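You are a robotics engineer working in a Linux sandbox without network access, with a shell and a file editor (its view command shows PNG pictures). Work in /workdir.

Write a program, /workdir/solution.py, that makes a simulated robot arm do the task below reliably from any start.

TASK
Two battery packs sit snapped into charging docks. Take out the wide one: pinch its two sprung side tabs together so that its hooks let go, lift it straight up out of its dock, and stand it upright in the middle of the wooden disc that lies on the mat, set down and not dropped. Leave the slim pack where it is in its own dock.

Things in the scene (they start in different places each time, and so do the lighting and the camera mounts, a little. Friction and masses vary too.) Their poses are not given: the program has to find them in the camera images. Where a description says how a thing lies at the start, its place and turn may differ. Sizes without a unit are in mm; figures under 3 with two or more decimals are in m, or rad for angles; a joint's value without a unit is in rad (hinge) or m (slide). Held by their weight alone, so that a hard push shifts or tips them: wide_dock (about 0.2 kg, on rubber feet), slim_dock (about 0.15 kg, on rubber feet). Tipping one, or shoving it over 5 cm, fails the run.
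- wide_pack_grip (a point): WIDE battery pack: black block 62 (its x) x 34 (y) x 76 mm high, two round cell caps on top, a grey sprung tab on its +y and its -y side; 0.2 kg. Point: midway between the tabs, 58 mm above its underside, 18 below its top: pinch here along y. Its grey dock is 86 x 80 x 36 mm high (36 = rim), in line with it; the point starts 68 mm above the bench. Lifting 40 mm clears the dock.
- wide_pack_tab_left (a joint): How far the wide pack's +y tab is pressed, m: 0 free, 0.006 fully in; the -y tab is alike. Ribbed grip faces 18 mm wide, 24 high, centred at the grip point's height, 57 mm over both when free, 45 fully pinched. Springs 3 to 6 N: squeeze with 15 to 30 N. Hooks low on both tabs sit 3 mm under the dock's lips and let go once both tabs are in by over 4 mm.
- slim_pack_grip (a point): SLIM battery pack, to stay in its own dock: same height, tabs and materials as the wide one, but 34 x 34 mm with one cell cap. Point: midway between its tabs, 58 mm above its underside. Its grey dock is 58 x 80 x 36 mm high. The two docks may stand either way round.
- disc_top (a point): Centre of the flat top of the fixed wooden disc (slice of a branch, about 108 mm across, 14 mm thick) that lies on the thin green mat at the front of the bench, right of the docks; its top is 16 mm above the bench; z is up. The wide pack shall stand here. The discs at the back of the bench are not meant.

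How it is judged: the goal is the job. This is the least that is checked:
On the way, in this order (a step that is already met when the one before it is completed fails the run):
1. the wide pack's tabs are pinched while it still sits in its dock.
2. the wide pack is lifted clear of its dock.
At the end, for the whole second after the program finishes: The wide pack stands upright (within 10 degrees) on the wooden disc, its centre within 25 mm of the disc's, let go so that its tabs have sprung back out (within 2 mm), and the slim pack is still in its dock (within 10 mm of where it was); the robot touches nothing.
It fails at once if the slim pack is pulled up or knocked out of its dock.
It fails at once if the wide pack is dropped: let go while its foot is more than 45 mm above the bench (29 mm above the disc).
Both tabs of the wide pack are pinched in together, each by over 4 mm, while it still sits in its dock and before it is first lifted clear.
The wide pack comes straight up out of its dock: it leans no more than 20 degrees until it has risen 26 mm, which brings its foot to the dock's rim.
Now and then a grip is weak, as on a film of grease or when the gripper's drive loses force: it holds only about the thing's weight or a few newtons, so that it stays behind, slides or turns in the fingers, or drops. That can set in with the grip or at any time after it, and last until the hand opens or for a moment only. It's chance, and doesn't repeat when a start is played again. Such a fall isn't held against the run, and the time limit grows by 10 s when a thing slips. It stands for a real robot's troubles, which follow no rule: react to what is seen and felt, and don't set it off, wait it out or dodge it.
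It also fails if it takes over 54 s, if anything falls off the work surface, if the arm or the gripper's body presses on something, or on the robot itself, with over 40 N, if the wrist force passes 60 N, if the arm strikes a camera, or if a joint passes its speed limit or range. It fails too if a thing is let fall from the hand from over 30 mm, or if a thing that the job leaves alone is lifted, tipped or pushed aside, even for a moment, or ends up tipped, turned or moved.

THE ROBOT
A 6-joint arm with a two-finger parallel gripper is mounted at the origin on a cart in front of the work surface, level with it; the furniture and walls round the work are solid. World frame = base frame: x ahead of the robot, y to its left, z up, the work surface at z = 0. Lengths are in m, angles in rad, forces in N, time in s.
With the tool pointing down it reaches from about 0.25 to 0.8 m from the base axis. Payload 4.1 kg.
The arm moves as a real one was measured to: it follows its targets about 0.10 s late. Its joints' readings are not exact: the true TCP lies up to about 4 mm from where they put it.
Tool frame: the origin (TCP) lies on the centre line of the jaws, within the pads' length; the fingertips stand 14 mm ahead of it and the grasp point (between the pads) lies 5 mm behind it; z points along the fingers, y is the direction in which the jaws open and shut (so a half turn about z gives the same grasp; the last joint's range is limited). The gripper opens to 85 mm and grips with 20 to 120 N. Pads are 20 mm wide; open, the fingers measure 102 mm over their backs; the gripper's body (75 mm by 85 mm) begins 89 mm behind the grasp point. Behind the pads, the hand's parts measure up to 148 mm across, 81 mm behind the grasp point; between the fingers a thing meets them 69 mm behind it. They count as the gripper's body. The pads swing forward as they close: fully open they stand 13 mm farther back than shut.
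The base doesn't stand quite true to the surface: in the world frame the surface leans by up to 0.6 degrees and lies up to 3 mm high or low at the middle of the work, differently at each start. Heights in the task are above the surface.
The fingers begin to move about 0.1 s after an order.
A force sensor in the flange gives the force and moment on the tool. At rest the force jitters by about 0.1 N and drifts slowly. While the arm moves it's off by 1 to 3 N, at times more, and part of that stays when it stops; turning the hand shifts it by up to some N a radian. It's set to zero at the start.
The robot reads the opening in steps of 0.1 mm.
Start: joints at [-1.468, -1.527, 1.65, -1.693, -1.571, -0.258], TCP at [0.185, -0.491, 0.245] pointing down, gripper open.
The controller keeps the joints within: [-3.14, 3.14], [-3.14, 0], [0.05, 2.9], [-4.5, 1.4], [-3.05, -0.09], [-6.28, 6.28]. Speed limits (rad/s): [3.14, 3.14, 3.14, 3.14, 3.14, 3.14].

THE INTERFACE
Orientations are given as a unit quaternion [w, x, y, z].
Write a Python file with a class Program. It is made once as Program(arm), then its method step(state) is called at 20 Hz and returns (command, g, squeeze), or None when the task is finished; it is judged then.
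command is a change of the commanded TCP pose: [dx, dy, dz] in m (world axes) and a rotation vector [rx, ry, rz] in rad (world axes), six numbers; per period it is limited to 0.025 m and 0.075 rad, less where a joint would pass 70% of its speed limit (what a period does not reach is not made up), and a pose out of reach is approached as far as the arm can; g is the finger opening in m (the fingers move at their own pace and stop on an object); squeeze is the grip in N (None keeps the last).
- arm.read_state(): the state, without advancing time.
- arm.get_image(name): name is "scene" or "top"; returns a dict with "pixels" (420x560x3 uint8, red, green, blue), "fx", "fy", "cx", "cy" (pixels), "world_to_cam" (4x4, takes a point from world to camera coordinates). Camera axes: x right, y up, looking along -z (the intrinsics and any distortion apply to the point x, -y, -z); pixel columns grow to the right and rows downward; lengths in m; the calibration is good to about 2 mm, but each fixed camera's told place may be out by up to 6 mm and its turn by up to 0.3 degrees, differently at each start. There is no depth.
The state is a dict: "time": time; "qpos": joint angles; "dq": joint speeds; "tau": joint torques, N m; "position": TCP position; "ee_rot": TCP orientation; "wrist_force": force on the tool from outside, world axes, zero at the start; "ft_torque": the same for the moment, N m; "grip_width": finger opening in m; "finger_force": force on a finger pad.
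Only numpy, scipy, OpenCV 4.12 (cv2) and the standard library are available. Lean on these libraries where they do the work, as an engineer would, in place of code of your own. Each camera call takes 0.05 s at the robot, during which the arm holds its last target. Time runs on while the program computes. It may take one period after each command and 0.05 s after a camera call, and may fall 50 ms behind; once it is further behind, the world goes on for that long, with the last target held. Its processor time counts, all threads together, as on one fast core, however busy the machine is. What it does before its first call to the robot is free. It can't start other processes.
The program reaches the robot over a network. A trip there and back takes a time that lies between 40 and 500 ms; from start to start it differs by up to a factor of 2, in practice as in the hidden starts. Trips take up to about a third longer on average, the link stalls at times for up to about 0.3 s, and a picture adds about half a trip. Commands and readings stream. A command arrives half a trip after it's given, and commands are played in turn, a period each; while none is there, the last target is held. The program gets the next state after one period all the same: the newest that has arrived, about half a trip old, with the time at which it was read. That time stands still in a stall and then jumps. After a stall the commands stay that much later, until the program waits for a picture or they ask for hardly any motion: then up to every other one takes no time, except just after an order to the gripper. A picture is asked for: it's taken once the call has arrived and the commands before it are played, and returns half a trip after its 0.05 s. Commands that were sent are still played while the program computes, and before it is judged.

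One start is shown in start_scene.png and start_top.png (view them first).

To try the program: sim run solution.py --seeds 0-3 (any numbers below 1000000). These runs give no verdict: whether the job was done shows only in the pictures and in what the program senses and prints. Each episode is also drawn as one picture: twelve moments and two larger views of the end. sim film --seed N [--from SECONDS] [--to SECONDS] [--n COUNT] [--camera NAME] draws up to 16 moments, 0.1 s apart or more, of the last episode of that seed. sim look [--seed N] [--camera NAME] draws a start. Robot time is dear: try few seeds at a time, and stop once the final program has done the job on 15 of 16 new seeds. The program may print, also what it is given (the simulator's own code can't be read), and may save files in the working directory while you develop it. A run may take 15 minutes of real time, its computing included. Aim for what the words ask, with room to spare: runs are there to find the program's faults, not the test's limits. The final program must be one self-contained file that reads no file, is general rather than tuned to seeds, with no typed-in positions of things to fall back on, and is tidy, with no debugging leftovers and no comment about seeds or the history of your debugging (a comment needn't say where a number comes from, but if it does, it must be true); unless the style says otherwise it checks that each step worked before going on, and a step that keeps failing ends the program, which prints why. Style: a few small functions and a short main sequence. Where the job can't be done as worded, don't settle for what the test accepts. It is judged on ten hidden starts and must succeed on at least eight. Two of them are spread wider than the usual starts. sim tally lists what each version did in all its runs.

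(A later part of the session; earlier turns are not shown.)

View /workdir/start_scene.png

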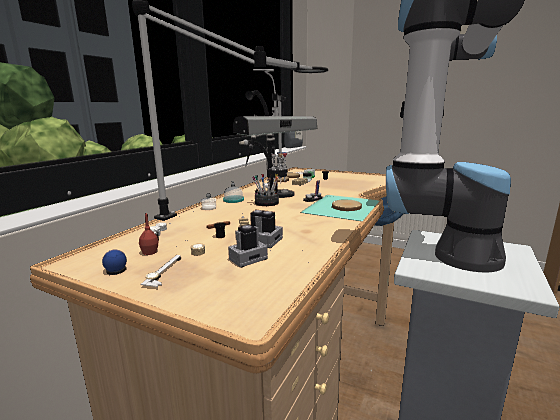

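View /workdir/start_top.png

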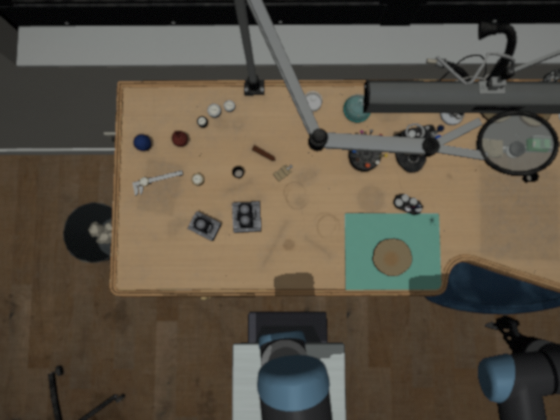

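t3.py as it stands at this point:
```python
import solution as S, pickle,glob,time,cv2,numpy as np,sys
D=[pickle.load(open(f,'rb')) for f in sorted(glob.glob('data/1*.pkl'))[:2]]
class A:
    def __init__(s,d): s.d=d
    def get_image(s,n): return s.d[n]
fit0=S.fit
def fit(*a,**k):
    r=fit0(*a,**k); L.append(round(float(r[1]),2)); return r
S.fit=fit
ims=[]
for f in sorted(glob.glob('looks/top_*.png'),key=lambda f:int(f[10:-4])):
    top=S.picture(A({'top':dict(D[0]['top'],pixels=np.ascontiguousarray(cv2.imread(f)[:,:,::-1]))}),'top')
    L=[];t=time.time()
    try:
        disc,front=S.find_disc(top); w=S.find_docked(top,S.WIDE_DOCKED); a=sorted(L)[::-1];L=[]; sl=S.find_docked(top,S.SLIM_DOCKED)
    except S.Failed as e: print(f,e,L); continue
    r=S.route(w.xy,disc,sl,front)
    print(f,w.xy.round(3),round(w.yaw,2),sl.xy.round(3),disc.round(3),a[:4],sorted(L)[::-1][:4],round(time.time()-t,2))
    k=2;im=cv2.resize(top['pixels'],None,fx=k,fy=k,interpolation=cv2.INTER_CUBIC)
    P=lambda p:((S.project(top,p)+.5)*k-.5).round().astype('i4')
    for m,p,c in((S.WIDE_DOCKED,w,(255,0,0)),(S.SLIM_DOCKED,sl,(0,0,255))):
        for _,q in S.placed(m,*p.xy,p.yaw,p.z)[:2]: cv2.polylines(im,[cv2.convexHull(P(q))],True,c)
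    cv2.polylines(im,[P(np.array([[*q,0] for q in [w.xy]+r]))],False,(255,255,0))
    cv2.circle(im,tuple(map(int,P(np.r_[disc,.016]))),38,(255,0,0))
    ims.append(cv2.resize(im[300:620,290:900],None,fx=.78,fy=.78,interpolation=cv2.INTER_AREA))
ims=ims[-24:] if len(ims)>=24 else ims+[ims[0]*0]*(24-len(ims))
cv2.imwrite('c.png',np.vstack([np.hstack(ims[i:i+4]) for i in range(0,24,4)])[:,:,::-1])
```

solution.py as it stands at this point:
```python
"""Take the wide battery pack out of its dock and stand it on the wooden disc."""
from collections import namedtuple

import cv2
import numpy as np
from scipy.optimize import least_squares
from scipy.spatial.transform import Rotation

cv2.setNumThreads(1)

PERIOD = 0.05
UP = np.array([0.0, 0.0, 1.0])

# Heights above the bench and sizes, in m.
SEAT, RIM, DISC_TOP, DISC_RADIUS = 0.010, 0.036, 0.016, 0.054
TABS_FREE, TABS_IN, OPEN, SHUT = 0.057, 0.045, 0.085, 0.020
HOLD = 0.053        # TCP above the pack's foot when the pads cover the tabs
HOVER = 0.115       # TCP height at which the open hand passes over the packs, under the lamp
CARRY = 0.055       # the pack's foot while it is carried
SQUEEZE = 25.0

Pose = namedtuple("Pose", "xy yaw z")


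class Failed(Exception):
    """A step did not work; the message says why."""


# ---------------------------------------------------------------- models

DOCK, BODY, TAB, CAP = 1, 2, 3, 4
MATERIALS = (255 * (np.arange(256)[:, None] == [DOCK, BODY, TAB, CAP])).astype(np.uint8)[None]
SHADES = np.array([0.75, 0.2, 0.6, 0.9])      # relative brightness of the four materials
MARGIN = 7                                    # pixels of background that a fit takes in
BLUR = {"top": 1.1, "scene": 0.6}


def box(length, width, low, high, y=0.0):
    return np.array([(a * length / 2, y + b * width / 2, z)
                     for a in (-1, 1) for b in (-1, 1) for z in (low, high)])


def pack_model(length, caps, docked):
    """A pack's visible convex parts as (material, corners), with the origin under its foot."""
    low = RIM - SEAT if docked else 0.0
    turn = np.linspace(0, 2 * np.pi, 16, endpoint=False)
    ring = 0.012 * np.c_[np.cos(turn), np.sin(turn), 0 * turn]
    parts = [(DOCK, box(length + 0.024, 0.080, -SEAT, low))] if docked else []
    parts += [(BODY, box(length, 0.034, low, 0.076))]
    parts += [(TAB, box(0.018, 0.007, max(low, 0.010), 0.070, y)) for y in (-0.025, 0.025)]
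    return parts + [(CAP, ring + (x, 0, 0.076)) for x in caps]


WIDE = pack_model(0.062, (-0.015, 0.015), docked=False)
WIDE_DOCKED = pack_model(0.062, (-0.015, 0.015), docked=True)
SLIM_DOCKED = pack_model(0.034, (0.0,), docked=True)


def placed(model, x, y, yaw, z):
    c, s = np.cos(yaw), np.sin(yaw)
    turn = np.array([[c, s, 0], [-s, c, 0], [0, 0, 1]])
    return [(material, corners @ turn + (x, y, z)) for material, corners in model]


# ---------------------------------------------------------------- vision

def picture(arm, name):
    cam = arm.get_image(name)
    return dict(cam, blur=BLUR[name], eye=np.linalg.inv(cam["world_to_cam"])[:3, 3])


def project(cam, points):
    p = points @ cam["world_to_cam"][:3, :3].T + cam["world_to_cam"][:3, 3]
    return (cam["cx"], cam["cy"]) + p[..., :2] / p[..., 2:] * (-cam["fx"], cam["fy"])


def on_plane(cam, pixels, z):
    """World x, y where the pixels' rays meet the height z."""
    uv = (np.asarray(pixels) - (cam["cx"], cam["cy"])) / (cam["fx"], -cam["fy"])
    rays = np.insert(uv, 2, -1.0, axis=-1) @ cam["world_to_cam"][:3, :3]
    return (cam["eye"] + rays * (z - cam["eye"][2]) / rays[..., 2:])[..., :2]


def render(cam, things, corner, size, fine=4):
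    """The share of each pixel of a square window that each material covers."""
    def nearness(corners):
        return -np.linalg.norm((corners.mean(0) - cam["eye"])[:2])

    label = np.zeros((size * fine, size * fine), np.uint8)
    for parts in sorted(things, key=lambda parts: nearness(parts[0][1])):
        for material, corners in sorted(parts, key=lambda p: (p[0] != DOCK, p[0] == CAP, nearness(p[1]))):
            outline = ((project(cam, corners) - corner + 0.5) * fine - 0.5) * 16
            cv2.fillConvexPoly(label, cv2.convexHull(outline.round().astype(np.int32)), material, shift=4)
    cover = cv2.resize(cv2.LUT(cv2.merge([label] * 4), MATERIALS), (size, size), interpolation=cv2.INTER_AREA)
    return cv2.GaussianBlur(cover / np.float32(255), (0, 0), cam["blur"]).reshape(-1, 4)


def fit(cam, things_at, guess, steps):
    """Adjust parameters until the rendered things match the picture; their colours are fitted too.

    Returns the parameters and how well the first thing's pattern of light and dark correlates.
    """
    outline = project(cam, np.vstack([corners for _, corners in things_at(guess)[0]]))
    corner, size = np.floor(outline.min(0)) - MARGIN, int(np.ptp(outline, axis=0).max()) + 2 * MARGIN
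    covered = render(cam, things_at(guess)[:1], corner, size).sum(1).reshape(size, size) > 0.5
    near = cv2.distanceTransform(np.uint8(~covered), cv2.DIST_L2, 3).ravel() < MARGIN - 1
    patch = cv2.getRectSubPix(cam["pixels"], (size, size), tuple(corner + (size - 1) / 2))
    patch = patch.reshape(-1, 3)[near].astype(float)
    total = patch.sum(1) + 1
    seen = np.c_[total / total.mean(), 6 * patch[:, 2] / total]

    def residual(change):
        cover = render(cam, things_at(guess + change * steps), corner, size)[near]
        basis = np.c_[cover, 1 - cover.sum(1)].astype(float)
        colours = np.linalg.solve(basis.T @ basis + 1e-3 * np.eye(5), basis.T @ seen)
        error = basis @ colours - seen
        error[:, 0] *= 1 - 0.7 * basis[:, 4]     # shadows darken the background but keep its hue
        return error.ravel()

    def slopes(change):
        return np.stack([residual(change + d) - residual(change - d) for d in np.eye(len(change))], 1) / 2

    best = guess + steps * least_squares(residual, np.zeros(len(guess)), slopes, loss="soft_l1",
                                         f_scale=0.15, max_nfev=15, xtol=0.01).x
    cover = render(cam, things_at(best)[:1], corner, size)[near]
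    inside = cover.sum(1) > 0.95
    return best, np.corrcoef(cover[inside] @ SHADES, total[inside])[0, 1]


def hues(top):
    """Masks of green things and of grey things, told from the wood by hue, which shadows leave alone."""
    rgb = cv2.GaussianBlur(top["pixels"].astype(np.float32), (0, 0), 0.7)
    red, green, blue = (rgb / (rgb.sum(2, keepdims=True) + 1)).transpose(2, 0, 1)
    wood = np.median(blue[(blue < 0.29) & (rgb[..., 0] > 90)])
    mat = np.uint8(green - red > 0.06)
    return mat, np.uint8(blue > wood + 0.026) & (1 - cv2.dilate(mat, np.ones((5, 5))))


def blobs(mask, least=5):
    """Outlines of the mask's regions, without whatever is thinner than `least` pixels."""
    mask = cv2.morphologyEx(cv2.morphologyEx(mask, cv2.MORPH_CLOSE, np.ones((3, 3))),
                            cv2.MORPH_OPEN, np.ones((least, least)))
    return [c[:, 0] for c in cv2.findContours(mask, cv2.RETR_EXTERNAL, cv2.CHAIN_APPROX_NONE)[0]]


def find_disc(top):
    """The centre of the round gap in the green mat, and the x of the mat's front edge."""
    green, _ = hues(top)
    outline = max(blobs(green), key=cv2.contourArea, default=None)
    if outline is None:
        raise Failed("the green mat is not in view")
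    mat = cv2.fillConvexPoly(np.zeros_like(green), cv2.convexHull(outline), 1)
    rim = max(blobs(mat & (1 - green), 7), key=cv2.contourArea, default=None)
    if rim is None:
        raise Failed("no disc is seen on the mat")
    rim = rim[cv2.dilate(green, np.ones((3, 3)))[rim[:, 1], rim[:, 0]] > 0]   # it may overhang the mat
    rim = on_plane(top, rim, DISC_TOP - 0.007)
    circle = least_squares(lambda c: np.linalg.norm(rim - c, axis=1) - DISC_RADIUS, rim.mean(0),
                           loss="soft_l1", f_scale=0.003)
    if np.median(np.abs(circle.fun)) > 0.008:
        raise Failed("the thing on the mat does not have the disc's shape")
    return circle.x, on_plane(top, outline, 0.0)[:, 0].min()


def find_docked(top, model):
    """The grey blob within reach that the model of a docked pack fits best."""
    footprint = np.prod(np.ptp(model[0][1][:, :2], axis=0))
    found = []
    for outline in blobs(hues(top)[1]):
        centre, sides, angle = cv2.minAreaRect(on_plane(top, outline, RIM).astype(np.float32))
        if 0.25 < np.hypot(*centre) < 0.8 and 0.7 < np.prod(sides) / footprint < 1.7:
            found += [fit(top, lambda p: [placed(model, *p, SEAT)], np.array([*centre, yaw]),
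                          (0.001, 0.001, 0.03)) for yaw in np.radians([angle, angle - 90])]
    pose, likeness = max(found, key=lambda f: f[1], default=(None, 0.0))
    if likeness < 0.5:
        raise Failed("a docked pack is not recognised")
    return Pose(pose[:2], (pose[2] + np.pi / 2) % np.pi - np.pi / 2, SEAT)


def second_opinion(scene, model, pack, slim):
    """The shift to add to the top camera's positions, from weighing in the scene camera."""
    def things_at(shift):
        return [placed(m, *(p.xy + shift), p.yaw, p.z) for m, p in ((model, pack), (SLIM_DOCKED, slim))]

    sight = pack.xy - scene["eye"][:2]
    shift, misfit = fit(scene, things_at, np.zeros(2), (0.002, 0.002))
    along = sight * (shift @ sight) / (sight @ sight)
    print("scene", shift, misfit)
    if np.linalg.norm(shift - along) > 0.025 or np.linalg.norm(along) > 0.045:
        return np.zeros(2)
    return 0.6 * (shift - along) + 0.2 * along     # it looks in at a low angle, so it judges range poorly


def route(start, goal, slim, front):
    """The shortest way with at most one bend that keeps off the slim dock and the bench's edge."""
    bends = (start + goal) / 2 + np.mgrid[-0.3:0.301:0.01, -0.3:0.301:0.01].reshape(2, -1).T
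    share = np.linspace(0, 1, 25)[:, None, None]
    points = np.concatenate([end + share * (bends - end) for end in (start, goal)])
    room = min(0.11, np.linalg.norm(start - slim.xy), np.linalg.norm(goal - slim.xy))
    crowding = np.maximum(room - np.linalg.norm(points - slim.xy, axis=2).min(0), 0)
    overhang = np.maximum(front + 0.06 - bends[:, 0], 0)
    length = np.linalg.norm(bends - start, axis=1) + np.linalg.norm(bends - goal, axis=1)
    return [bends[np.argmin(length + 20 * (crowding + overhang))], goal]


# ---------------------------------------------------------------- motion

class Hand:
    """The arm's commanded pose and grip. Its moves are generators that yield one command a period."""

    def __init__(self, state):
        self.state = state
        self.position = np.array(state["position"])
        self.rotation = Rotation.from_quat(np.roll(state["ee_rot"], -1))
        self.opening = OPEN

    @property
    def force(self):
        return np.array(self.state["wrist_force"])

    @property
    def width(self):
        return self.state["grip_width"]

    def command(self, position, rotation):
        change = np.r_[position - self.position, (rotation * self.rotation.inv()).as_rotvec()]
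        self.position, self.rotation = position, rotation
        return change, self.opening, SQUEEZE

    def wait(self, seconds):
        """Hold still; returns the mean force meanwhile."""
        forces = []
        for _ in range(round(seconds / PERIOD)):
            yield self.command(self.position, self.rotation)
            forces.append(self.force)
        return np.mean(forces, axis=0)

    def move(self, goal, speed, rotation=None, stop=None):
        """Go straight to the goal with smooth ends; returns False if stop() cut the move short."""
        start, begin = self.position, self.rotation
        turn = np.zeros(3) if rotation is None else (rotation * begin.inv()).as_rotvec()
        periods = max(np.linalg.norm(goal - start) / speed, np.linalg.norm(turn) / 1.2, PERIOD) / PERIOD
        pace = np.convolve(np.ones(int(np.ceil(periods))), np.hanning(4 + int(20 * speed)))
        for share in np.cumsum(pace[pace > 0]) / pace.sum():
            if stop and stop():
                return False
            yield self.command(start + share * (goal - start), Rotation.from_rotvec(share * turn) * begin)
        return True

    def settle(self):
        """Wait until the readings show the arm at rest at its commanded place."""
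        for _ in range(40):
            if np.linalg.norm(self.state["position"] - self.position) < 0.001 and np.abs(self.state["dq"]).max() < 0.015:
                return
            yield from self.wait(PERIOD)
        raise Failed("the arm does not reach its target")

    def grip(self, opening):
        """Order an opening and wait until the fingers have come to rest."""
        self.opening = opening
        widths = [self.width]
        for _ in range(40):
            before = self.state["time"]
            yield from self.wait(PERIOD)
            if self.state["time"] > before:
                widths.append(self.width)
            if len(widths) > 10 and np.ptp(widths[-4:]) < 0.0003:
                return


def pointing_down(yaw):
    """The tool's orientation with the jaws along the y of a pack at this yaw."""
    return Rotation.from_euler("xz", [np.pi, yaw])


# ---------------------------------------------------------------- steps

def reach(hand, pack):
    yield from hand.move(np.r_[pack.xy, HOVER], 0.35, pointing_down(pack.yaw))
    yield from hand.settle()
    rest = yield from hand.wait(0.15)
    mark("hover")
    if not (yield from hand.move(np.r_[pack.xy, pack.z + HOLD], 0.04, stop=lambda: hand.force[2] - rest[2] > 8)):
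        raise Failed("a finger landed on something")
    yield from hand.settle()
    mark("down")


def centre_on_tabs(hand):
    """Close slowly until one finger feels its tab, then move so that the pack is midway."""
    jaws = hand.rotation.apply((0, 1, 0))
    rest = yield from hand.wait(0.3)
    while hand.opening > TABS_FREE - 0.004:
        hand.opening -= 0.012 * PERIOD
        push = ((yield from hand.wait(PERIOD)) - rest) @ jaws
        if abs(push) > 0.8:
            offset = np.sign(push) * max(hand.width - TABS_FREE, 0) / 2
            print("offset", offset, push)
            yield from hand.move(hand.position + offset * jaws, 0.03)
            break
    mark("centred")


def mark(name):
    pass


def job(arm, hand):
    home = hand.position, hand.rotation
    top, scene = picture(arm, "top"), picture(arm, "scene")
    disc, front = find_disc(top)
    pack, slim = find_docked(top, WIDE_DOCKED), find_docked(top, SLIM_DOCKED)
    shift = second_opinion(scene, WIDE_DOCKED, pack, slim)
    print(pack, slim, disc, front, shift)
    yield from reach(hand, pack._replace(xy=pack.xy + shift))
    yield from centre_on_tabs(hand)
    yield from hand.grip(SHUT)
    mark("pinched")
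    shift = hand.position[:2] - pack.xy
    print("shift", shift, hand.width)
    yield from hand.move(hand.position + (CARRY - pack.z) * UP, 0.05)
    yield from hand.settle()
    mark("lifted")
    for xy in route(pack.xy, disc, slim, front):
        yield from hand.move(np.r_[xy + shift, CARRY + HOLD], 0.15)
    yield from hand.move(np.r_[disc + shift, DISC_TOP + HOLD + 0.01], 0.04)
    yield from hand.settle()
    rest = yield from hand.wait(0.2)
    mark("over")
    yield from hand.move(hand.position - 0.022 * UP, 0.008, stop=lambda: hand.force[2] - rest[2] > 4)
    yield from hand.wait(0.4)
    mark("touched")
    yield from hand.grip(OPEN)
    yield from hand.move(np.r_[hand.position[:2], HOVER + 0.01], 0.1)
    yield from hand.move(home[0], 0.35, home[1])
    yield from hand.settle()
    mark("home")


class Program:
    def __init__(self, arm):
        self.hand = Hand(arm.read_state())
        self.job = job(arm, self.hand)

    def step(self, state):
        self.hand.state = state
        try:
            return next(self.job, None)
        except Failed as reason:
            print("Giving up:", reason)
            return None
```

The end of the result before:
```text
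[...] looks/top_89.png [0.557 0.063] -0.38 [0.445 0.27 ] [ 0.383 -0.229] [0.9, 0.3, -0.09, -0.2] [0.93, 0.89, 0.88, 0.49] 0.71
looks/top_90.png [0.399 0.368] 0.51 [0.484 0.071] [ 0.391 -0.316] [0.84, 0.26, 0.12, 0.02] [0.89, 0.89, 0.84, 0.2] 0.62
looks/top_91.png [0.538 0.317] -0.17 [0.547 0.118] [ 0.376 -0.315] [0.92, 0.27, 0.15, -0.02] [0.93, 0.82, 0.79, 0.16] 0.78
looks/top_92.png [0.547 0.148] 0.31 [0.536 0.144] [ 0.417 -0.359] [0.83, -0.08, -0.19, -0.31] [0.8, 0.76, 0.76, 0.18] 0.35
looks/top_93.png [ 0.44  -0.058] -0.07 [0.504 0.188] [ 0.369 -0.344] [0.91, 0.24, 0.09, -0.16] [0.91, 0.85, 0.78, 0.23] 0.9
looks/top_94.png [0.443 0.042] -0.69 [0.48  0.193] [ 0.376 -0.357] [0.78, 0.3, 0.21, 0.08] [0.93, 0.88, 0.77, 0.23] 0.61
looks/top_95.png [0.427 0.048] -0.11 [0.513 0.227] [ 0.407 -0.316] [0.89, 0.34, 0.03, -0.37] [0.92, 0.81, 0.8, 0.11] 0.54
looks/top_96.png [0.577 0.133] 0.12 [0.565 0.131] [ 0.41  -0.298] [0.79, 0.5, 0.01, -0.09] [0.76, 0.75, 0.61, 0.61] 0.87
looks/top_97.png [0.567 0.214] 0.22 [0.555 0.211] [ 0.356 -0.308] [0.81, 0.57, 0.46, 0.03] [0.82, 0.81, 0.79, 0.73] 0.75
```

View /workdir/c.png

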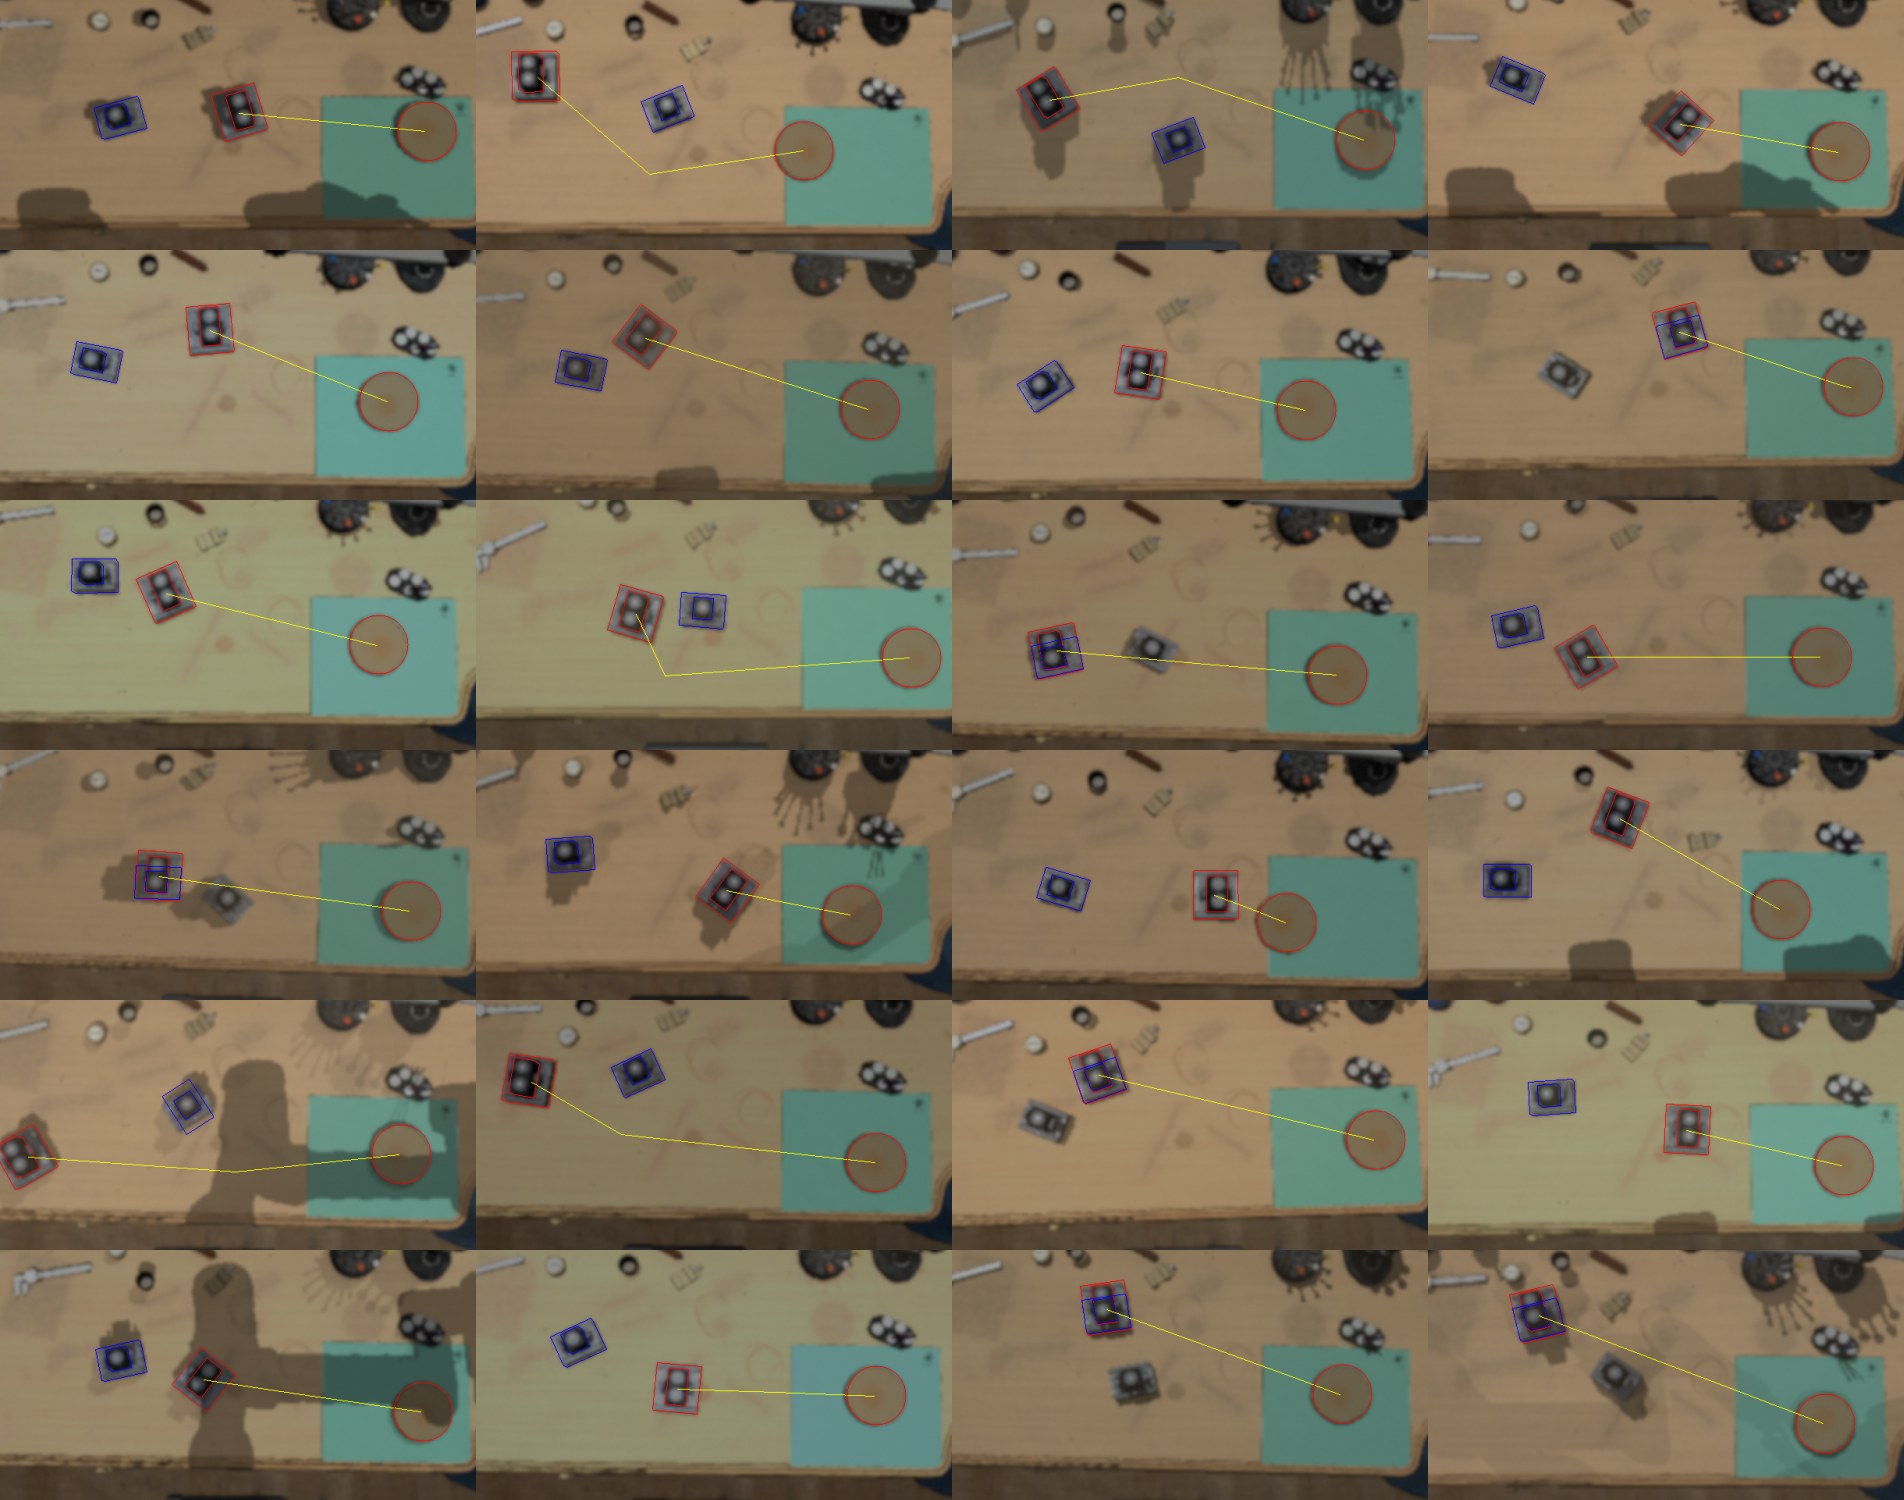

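```bash
cd /workdir; python3 - <<'E'
s=open('solution.py').read()
s=s.replace('''    inside = cover.sum(1) > 0.95
    return best, np.corrcoef(cover[inside] @ SHADES, total[inside])[0, 1]
''','''    shape, hue = cover.sum(1), np.c_[patch[:, 1:] / total[:, None], np.ones(len(patch))]
    outline_match = np.corrcoef(hue @ np.linalg.lstsq(hue, shape, rcond=None)[0], shape)[0, 1]
    pattern_match = np.corrcoef(cover[shape > 0.95] @ SHADES, total[shape > 0.95])[0, 1]
    return best, np.nan_to_num(pattern_match * outline_match ** 2)
''').replace("how well the first thing's pattern of light and dark correlates.","a likeness, 1 at best, of the first thing's outline and light-dark pattern.")
a=s.index('def find_docked('); b=s.index('def second_opinion')
s=s[:a]+'''def best_pose(top, model, guesses):
    """The likeness and pose of the best fit of an upright model, started from each guessed pose."""
    best = (-1.0, None)
    for guess in guesses:
        (x, y, yaw), likeness = fit(top, lambda p: [placed(model, *p, guess.z)],
                                    np.r_[guess.xy, guess.yaw], (0.001, 0.001, 0.03))
        if likeness > best[0]:
            best = likeness, Pose(np.array([x, y]), (yaw + np.pi / 2) % np.pi - np.pi / 2, guess.z)
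    return best


def find_docks(top):
    """The poses of the wide and the slim pack: the best pair of grey blobs, the larger being the wide one."""
    found = []
    for outline in blobs(hues(top)[1]):
        centre, sides, angle = cv2.minAreaRect(on_plane(top, outline, RIM).astype(np.float32))
        if 0.25 < np.hypot(*centre) < 0.8 and 0.045 < min(sides) and max(sides) < 0.125:
            guesses = [Pose(centre, yaw, SEAT) for yaw in np.radians([angle, angle - 90])]
            found.append((np.prod(sides), *(best_pose(top, m, guesses) for m in (WIDE_DOCKED, SLIM_DOCKED))))
    pairs = [(big[1], small[2]) for big in found for small in found if big[0] > small[0]]
    pairs = [(wide, slim) for wide, slim in pairs if min(wide[0], slim[0]) > 0.3]
    if not pairs:
        raise Failed("the two docked packs are not recognised")
    wide, slim = max(pairs, key=lambda pair: pair[0][0] + pair[1][0])
    return wide[1], slim[1]


'''+s[b:]
s=s.replace("find_docked(top, WIDE_DOCKED), find_docked(top, SLIM_DOCKED)","find_docks(top)")
open('solution.py','w').write(s)
s=open('t3.py').read()
s=s.replace("w=S.find_docked(top,S.WIDE_DOCKED); a=sorted(L)[::-1];L=[]; sl=S.find_docked(top,S.SLIM_DOCKED)","w,sl=S.find_docks(top); L=np.array(L).reshape(-1,2,2); a=sorted(L[:,0].ravel().tolist())[::-1]; L=L[:,1].ravel().tolist()")
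open('t3.py','w').write(s)
E
OMP_NUM_THREADS=1 python3 t3.py | cut -c11-
```

View /workdir/c.png

```text
2.png [0.444 0.254] -0.57 [0.509 0.049] [ 0.417 -0.311] [0.55, 0.21, 0.08, 0.05] [0.75, 0.32, 0.01, -0.01] 0.45
3.png [0.429 0.102] -0.16 [0.418 0.218] [ 0.395 -0.284] [0.88, 0.2, 0.03, -0.29] [0.89, 0.34, 0.22, 0.09] 0.28
4.png [0.445 0.169] -0.44 [0.448 0.04 ] [ 0.363 -0.237] [0.91, 0.12, 0.08, -0.28] [0.91, 0.34, 0.3, 0.13] 0.33
5.png [0.515 0.13 ] -0.43 [0.477 0.291] [ 0.398 -0.34 ] [0.86, 0.12, 0.1, -0.23] [0.83, 0.38, 0.38, 0.14] 0.3
6.png [0.472 0.24 ] -0.25 [0.524 0.042] [ 0.389 -0.259] [0.77, 0.15, 0.07, 0.05] [0.76, 0.28, 0.15, 0.13] 0.54
7.png [0.451 0.184] 0.06 [0.52  0.323] [ 0.412 -0.24 ] [0.87, 0.16, 0.08, -0.24] [0.82, 0.4, 0.34, -0.01] 0.36
8.png [0.417 0.286] 0.29 [0.483 0.048] [ 0.405 -0.331] [0.84, 0.13, -0.02, -0.18] [0.89, 0.36, 0.3, 0.22] 0.32
9.png [0.536 0.06 ] 0.56 [0.536 0.201] [ 0.38  -0.288] [0.8, 0.29, -0.05, -0.21] [0.74, 0.39, 0.26, 0.07] 0.35
10.png [0.457 0.25 ] -0.36 [0.45  0.074] [ 0.411 -0.289] [0.84, 0.13, 0.06, -0.19] [0.88, 0.32, 0.28, 0.18] 0.19
11.png [0.354 0.297] 0.02 [0.385 0.024] [ 0.339 -0.305] [0.68, 0.27, -0.0, -0.12] [0.76, 0.35, 0.25, 0.16] 0.28
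12.png [0.537 0.02 ] -0.61 [0.43  0.231] [ 0.379 -0.217] [0.85, 0.14, 0.11, 0.02] [0.86, 0.4, 0.34, 0.08] 0.4
13.png [0.466 0.169] -0.31 [0.517 0.273] [ 0.426 -0.257] [0.87, 0.18, 0.13, 0.06] [0.82, 0.34, 0.15, 0.13] 0.39
14.png [0.562 0.109] 0.78 [0.438 0.189] [ 0.394 -0.349] [0.88, 0.14, 0.14, 0.01] [0.89, 0.42, 0.4, 0.16] 0.42
15.png [0.452 0.261] -0.56 [0.491 0.035] [ 0.391 -0.278] [0.78, 0.2, 0.11, 0.09] [0.81, 0.3, 0.2, 0.15] 0.99
16.png [0.544 0.   ] -0.06 [0.467 0.206] [ 0.427 -0.318] [0.82, 0.19, 0.01, -0.19] [0.85, 0.44, 0.35, 0.06] 0.21
17.png [0.436 0.169] 0.16 [0.435 0.013] [ 0.399 -0.259] [0.82, 0.12, 0.09, 0.07] [0.8, 0.27, 0.26, 0.11] 0.75
18.png [0.477 0.05 ] -0.27 [0.459 0.211] [ 0.387 -0.328] [0.85, 0.15, 0.1, -0.22] [0.87, 0.4, 0.35, 0.06] 0.21
19.png [0.436 0.166] -0.27 [0.432 0.286] [ 0.412 -0.271] [0.83, 0.14, 0.09, -0.25] [0.78, 0.33, 0.32, 0.14] 0.28
20.png [0.41  0.143] -0.04 [0.434 0.326] [ 0.422 -0.258] [0.68, 0.38, 0.17, 0.16] [0.87, 0.42, 0.28, 0.08] 0.67
21.png [0.505 0.224] -0.71 [0.421 0.044] [ 0.392 -0.26 ] [0.76, 0.19, 0.01, -0.18] [0.76, 0.23, 0.16, 0.13] 0.2
22.png [0.526 0.065] 0.34 [0.411 0.218] [ 0.384 -0.294] [0.85, 0.12, 0.08, 0.05] [0.88, 0.43, 0.37, 0.08] 0.39
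23.png [0.532 0.309] -0.04 [0.467 0.071] [ 0.409 -0.297] [0.7, 0.23, 0.13, 0.01] [0.84, 0.29, 0.29, 0.14] 0.51
24.png [ 0.535 -0.062] -0.23 [0.448 0.219] [ 0.388 -0.344] [0.84, 0.2, 0.1, 0.1] [0.88, 0.37, 0.3, 0.11] 0.81
25.png [0.469 0.106] -0.53 [0.418 0.004] [ 0.414 -0.245] [0.74, 0.29, 0.14, 0.09] [0.75, 0.26, 0.22, 0.2] 0.94
26.png [0.401 0.241] 0.08 [0.486 0.059] [ 0.374 -0.25 ] [0.8, 0.11, 0.09, -0.18] [0.86, 0.38, 0.31, 0.1] 0.29
27.png [0.611 0.178] -0.42 [0.467 0.255] [ 0.391 -0.27 ] [0.8, 0.16, 0.08, -0.14] [0.86, 0.38, 0.36, 0.16] 0.27
28.png [0.446 0.381] 0.18 [0.416 0.086] [ 0.4   -0.313] [0.8, 0.25, 0.06, 0.03] [0.82, 0.35, 0.27, 0.15] 0.42
29.png [0.438 0.248] -0.42 [0.449 0.028] [ 0.356 -0.36 ] [0.88, 0.1, 0.09, -0.22] [0.88, 0.4, 0.34, 0.16] 0.32
30.png [0.557 0.311] -0.09 [0.516 0.093] [ 0.421 -0.287] [0.78, 0.22, 0.03, 0.02] [0.74, 0.33, 0.23, 0.14] 0.33
31.png [ 0.501 -0.046] -0.06 [0.504 0.187] [ 0.384 -0.292] [0.74, 0.25, -0.05, -0.22] [0.79, 0.35, 0.29, -0.0] 0.27
32.png [ 0.496 -0.03 ] -0.04 [0.406 0.215] [ 0.388 -0.247] [0.87, 0.16, 0.06, -0.23] [0.89, 0.42, 0.38, 0.04] 0.19
33.png [ 0.39  -0.029] -0.12 [0.477 0.231] [ 0.368 -0.262] [0.81, 0.13, 0.11, -0.3] [0.85, 0.38, 0.35, 0.02] 0.27
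34.png [0.515 0.269] -0.28 [0.496 0.047] [ 0.405 -0.268] [0.68, 0.18, 0.05, -0.03] [0.77, 0.17, 0.16, 0.07] 0.47
35.png [0.539 0.138] 0.33 [0.464 0.26 ] [ 0.383 -0.336] [0.73, 0.1, 0.1, 0.05] [0.69, 0.26, 0.26, 0.06] 0.71
36.png [0.406 0.126] -0.58 [0.484 0.02 ] [ 0.391 -0.276] [0.83, 0.24, 0.08, 0.08] [0.79, 0.2, 0.13, 0.07] 0.37
37.png [ 0.394 -0.071] 0.17 [0.472 0.248] [ 0.365 -0.344] [0.9, 0.13, 0.11, -0.29] [0.82, 0.38, 0.32, 0.11] 0.24
38.png [0.463 0.249] 0.05 [ 0.47  -0.013] [ 0.353 -0.35 ] [0.66, 0.13, 0.09, 0.06] [0.8, 0.29, 0.23, 0.09] 0.44
39.png [0.548 0.049] -0.44 [0.462 0.23 ] [ 0.426 -0.246] [0.89, 0.17, 0.07, -0.22] [0.85, 0.39, 0.38, 0.01] 0.27
40.png [ 0.44  -0.005] -0.44 [0.473 0.207] [ 0.355 -0.296] [0.78, 0.13, 0.13, 0.07] [0.8, 0.29, 0.29, 0.1] 0.72
41.png [0.581 0.174] -0.15 [0.488 0.078] [ 0.375 -0.357] [0.76, 0.18, 0.05, 0.01] [0.8, 0.39, 0.25, 0.24] 0.47
42.png [0.468 0.12 ] -0.34 [0.352 0.083] [ 0.357 -0.327] [0.73, 0.26, 0.15, 0.01] [0.8, 0.37, 0.23, 0.17] 0.87
43.png [0.395 0.256] 0.21 [0.447 0.041] [ 0.413 -0.301] [0.88, 0.13, 0.08, 0.03] [0.91, 0.33, 0.29, 0.15] 0.42
44.png [0.543 0.146] 0.39 [0.419 0.034] [ 0.393 -0.326] [0.8, 0.35, 0.09, 0.05] [0.83, 0.39, 0.28, 0.11] 0.58
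45.png [0.425 0.149] -0.16 [0.4   0.032] [ 0.376 -0.292] [0.74, 0.31, 0.13, -0.0] [0.77, 0.31, 0.26, 0.15] 0.51
46.png [0.516 0.231] -0.18 [0.509 0.053] [ 0.395 -0.335] [0.87, 0.11, 0.11, -0.19] [0.9, 0.42, 0.37, 0.13] 0.25
47.png [0.542 0.286] -0.15 [0.511 0.046] [ 0.421 -0.36 ] [0.86, 0.19, 0.08, -0.0] [0.9, 0.36, 0.28, 0.18] 0.55
48.png [0.529 0.143] -0.21 [0.445 0.028] [ 0.405 -0.318] [0.82, 0.36, 0.1, 0.0] [0.8, 0.4, 0.28, 0.13] 0.55
49.png [0.546 0.257] 0.34 [0.474 0.034] [ 0.384 -0.323] [0.77, 0.13, 0.08, 0.07] [0.85, 0.34, 0.27, 0.18] 0.41
50.png [0.487 0.302] 0.19 [0.415 0.077] [ 0.392 -0.294] [0.62, 0.14, 0.1, 0.05] [0.76, 0.35, 0.07, 0.07] 0.43
51.png [0.423 0.055] -0.4 [0.535 0.26 ] [ 0.426 -0.253] [0.9, 0.12, 0.12, 0.06] [0.88, 0.39, 0.34, 0.13] 0.41
52.png [0.53  0.011] -0.5 [0.455 0.254] [ 0.362 -0.26 ] [0.82, 0.2, 0.16, 0.06] [0.79, 0.41, 0.34, 0.01] 0.46
53.png [0.529 0.15 ] 0.41 [0.4   0.226] [ 0.375 -0.279] [0.84, 0.18, 0.02, -0.12] [0.86, 0.44, 0.37, 0.18] 0.29
54.png [ 0.529 -0.005] -0.43 [0.469 0.265] [ 0.405 -0.333] [0.79, 0.12, 0.11, 0.01] [0.76, 0.32, 0.3, 0.05] 0.5
55.png [0.426 0.064] -0.39 [0.503 0.253] [ 0.424 -0.29 ] [0.83, 0.25, -0.03, -0.28] [0.82, 0.35, 0.34, 0.1] 0.28
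56.png [0.536 0.283] 0.55 [0.469 0.046] [ 0.388 -0.276] [0.75, 0.24, 0.15, 0.07] [0.79, 0.38, 0.29, 0.12] 0.45
57.png [0.407 0.301] 0.34 [0.449 0.   ] [ 0.349 -0.269] [0.81, 0.12, 0.05, -0.13] [0.89, 0.37, 0.3, 0.21] 0.2
58.png [ 0.49  -0.053] -0.6 [0.43  0.247] [ 0.424 -0.178] [0.71, 0.15, 0.12, -0.0] [0.82, 0.27, 0.25, 0.11] 0.64
59.png [0.455 0.153] 0.46 [0.44  0.276] [ 0.409 -0.25 ] [0.86, 0.11, 0.09, 0.08] [0.85, 0.38, 0.32, 0.07] 0.6
60.png [0.62  0.143] 0.55 [0.478 0.166] [ 0.404 -0.366] [0.68, 0.24, 0.15, 0.04] [0.7, 0.25, 0.22, 0.15] 0.66
61.png [0.469 0.1  ] -0.1 [0.424 0.22 ] [ 0.39 -0.28] [0.88, 0.12, 0.02, -0.27] [0.88, 0.39, 0.38, 0.02] 0.29
62.png [ 0.452 -0.008] -0.19 [0.479 0.248] [ 0.368 -0.336] [0.92, 0.14, 0.07, 0.04] [0.87, 0.4, 0.32, 0.09] 0.48
63.png [0.411 0.02 ] 0.22 [0.5   0.248] [ 0.4   -0.263] [0.74, 0.21, 0.05, 0.03] [0.75, 0.3, 0.26, 0.14] 0.85
64.png [ 0.469 -0.091] -0.11 [0.496 0.222] [ 0.384 -0.356] [0.87, 0.2, 0.14, 0.11] [0.85, 0.38, 0.32, 0.07] 0.83
65.png [0.426 0.146] -0.33 [0.461 0.291] [ 0.389 -0.269] [0.82, 0.18, 0.09, -0.15] [0.88, 0.35, 0.34, -0.1] 0.33
66.png [0.5   0.114] -0.02 [0.465 0.266] [ 0.39  -0.244] [0.86, 0.13, 0.06, 0.05] [0.81, 0.38, 0.33, 0.07] 0.65
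67.png [0.429 0.111] -0.29 [0.508 0.212] [ 0.403 -0.263] [0.73, 0.19, 0.1, 0.06] [0.65, 0.3, 0.26, 0.01] 0.55
68.png [0.378 0.159] -0.34 [0.501 0.07 ] [ 0.38  -0.234] [0.78, 0.28, -0.05, -0.3] [0.74, 0.29, 0.26, 0.08] 0.44
69.png [0.458 0.187] 0.17 [0.461 0.047] [ 0.377 -0.266] [0.81, 0.12, 0.08, 0.03] [0.87, 0.38, 0.32, 0.12] 0.7
70.png [0.489 0.303] 0.29 [0.501 0.049] [ 0.378 -0.242] [0.69, 0.33, 0.17, 0.08] [0.85, 0.35, 0.27, 0.11] 0.84
71.png [0.426 0.292] 0.61 [0.474 0.038] [ 0.45  -0.307] [0.75, 0.2, -0.03, -0.11] [0.76, 0.3, 0.19, 0.14] 0.4
72.png [0.486 0.165] -0.24 [0.385 0.085] [ 0.41  -0.252] [0.83, 0.14, 0.1, -0.15] [0.84, 0.33, 0.27, 0.07] 0.31
73.png [0.41  0.151] 0.9 [0.454 0.272] [ 0.398 -0.312] [0.79, 0.15, 0.12, -0.2] [0.72, 0.35, 0.3, -0.13] 0.42
74.png [ 0.473 -0.023] 0.26 [0.467 0.195] [ 0.432 -0.367] [0.8, 0.14, 0.14, -0.01] [0.89, 0.44, 0.39, 0.05] 0.76
75.png [0.546 0.306] 0.01 [0.481 0.064] [ 0.4   -0.183] [0.72, 0.18, 0.01, -0.08] [0.81, 0.35, 0.26, 0.23] 0.33
76.png [0.502 0.239] 0.54 [0.422 0.003] [ 0.417 -0.341] [0.81, 0.29, 0.25, 0.01] [0.86, 0.38, 0.28, 0.13] 0.78
77.png [ 0.452 -0.047] -0.76 [0.537 0.25 ] [ 0.395 -0.338] [0.77, 0.12, 0.1, -0.21] [0.88, 0.35, 0.34, -0.12] 0.38
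78.png [0.534 0.03 ] 0.07 [0.478 0.238] [ 0.396 -0.295] [0.89, 0.13, 0.06, 0.02] [0.88, 0.43, 0.36, 0.05] 0.5
79.png [0.522 0.106] -0.66 [0.462 0.223] [ 0.382 -0.304] [0.71, 0.13, 0.12, 0.06] [0.78, 0.31, 0.27, 0.08] 0.65
80.png [0.456 0.07 ] -0.16 [0.434 0.244] [ 0.382 -0.231] [0.85, 0.18, 0.02, -0.23] [0.87, 0.4, 0.38, 0.07] 0.26
81.png [ 0.531 -0.047] 0.25 [0.454 0.167] [ 0.421 -0.362] [0.8, 0.14, 0.07, -0.15] [0.79, 0.33, 0.3, 0.09] 0.32
82.png [0.512 0.111] 0.4 [0.545 0.241] [ 0.409 -0.277] [0.86, 0.19, 0.06, -0.24] [0.8, 0.37, 0.37, -0.07] 0.24
83.png [0.473 0.123] -0.3 [0.477 0.001] [ 0.383 -0.38 ] [0.78, 0.19, 0.13, 0.12] [0.81, 0.25, 0.24, 0.09] 0.59
84.png [0.407 0.226] 0.19 [0.406 0.05 ] [ 0.354 -0.287] [0.86, 0.17, 0.05, 0.01] [0.83, 0.34, 0.25, 0.01] 0.42
85.png [0.394 0.126] 0.51 [0.451 0.251] [ 0.386 -0.303] [0.87, 0.17, 0.03, 0.03] [0.84, 0.36, 0.33, 0.12] 0.47
86.png [0.451 0.125] -0.09 [0.406 0.002] [ 0.378 -0.335] [0.81, 0.32, 0.04, -0.03] [0.81, 0.29, 0.25, 0.12] 0.72
87.png [ 0.421 -0.043] -0.65 [0.492 0.242] [ 0.372 -0.27 ] [0.85, 0.24, 0.08, 0.01] [0.8, 0.38, 0.36, 0.11] 0.89
88.png [ 0.413 -0.065] -0.02 [0.429 0.211] [ 0.359 -0.195] [0.83, 0.2, 0.04, 0.03] [0.85, 0.37, 0.35, 0.14] 0.71
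89.png [0.557 0.063] -0.38 [0.445 0.27 ] [ 0.383 -0.229] [0.84, 0.15, 0.14, -0.18] [0.85, 0.44, 0.38, 0.07] 0.4
90.png [0.399 0.368] 0.51 [0.484 0.071] [ 0.391 -0.316] [0.71, 0.19, 0.16, 0.06] [0.82, 0.27, 0.25, 0.12] 0.82
91.png [0.538 0.317] -0.17 [0.547 0.118] [ 0.376 -0.315] [0.82, 0.15, 0.08, -0.16] [0.87, 0.32, 0.25, -0.03] 0.4
92.png [0.547 0.148] 0.31 [0.462 0.246] [ 0.417 -0.359] [0.75, 0.17, 0.05, -0.17] [0.71, 0.3, 0.28, 0.01] 0.47
93.png [ 0.44  -0.058] -0.07 [0.504 0.188] [ 0.369 -0.344] [0.82, 0.15, 0.15, 0.11] [0.75, 0.35, 0.26, 0.08] 1.37
94.png [0.443 0.042] -0.69 [0.48  0.193] [ 0.376 -0.357] [0.76, 0.21, 0.18, 0.13] [0.89, 0.45, 0.32, 0.15] 0.82
95.png [0.427 0.048] -0.11 [0.513 0.227] [ 0.407 -0.316] [0.88, 0.18, 0.05, 0.05] [0.87, 0.39, 0.34, 0.07] 1.07
96.png [0.577 0.133] 0.12 [0.44  0.085] [ 0.41  -0.298] [0.68, 0.27, -0.05, -0.16] [0.68, 0.28, 0.26, 0.14] 0.43
97.png [0.567 0.214] 0.22 [0.449 0.071] [ 0.356 -0.308] [0.7, 0.26, 0.21, 0.02] [0.73, 0.31, 0.3, 0.18] 0.79
```

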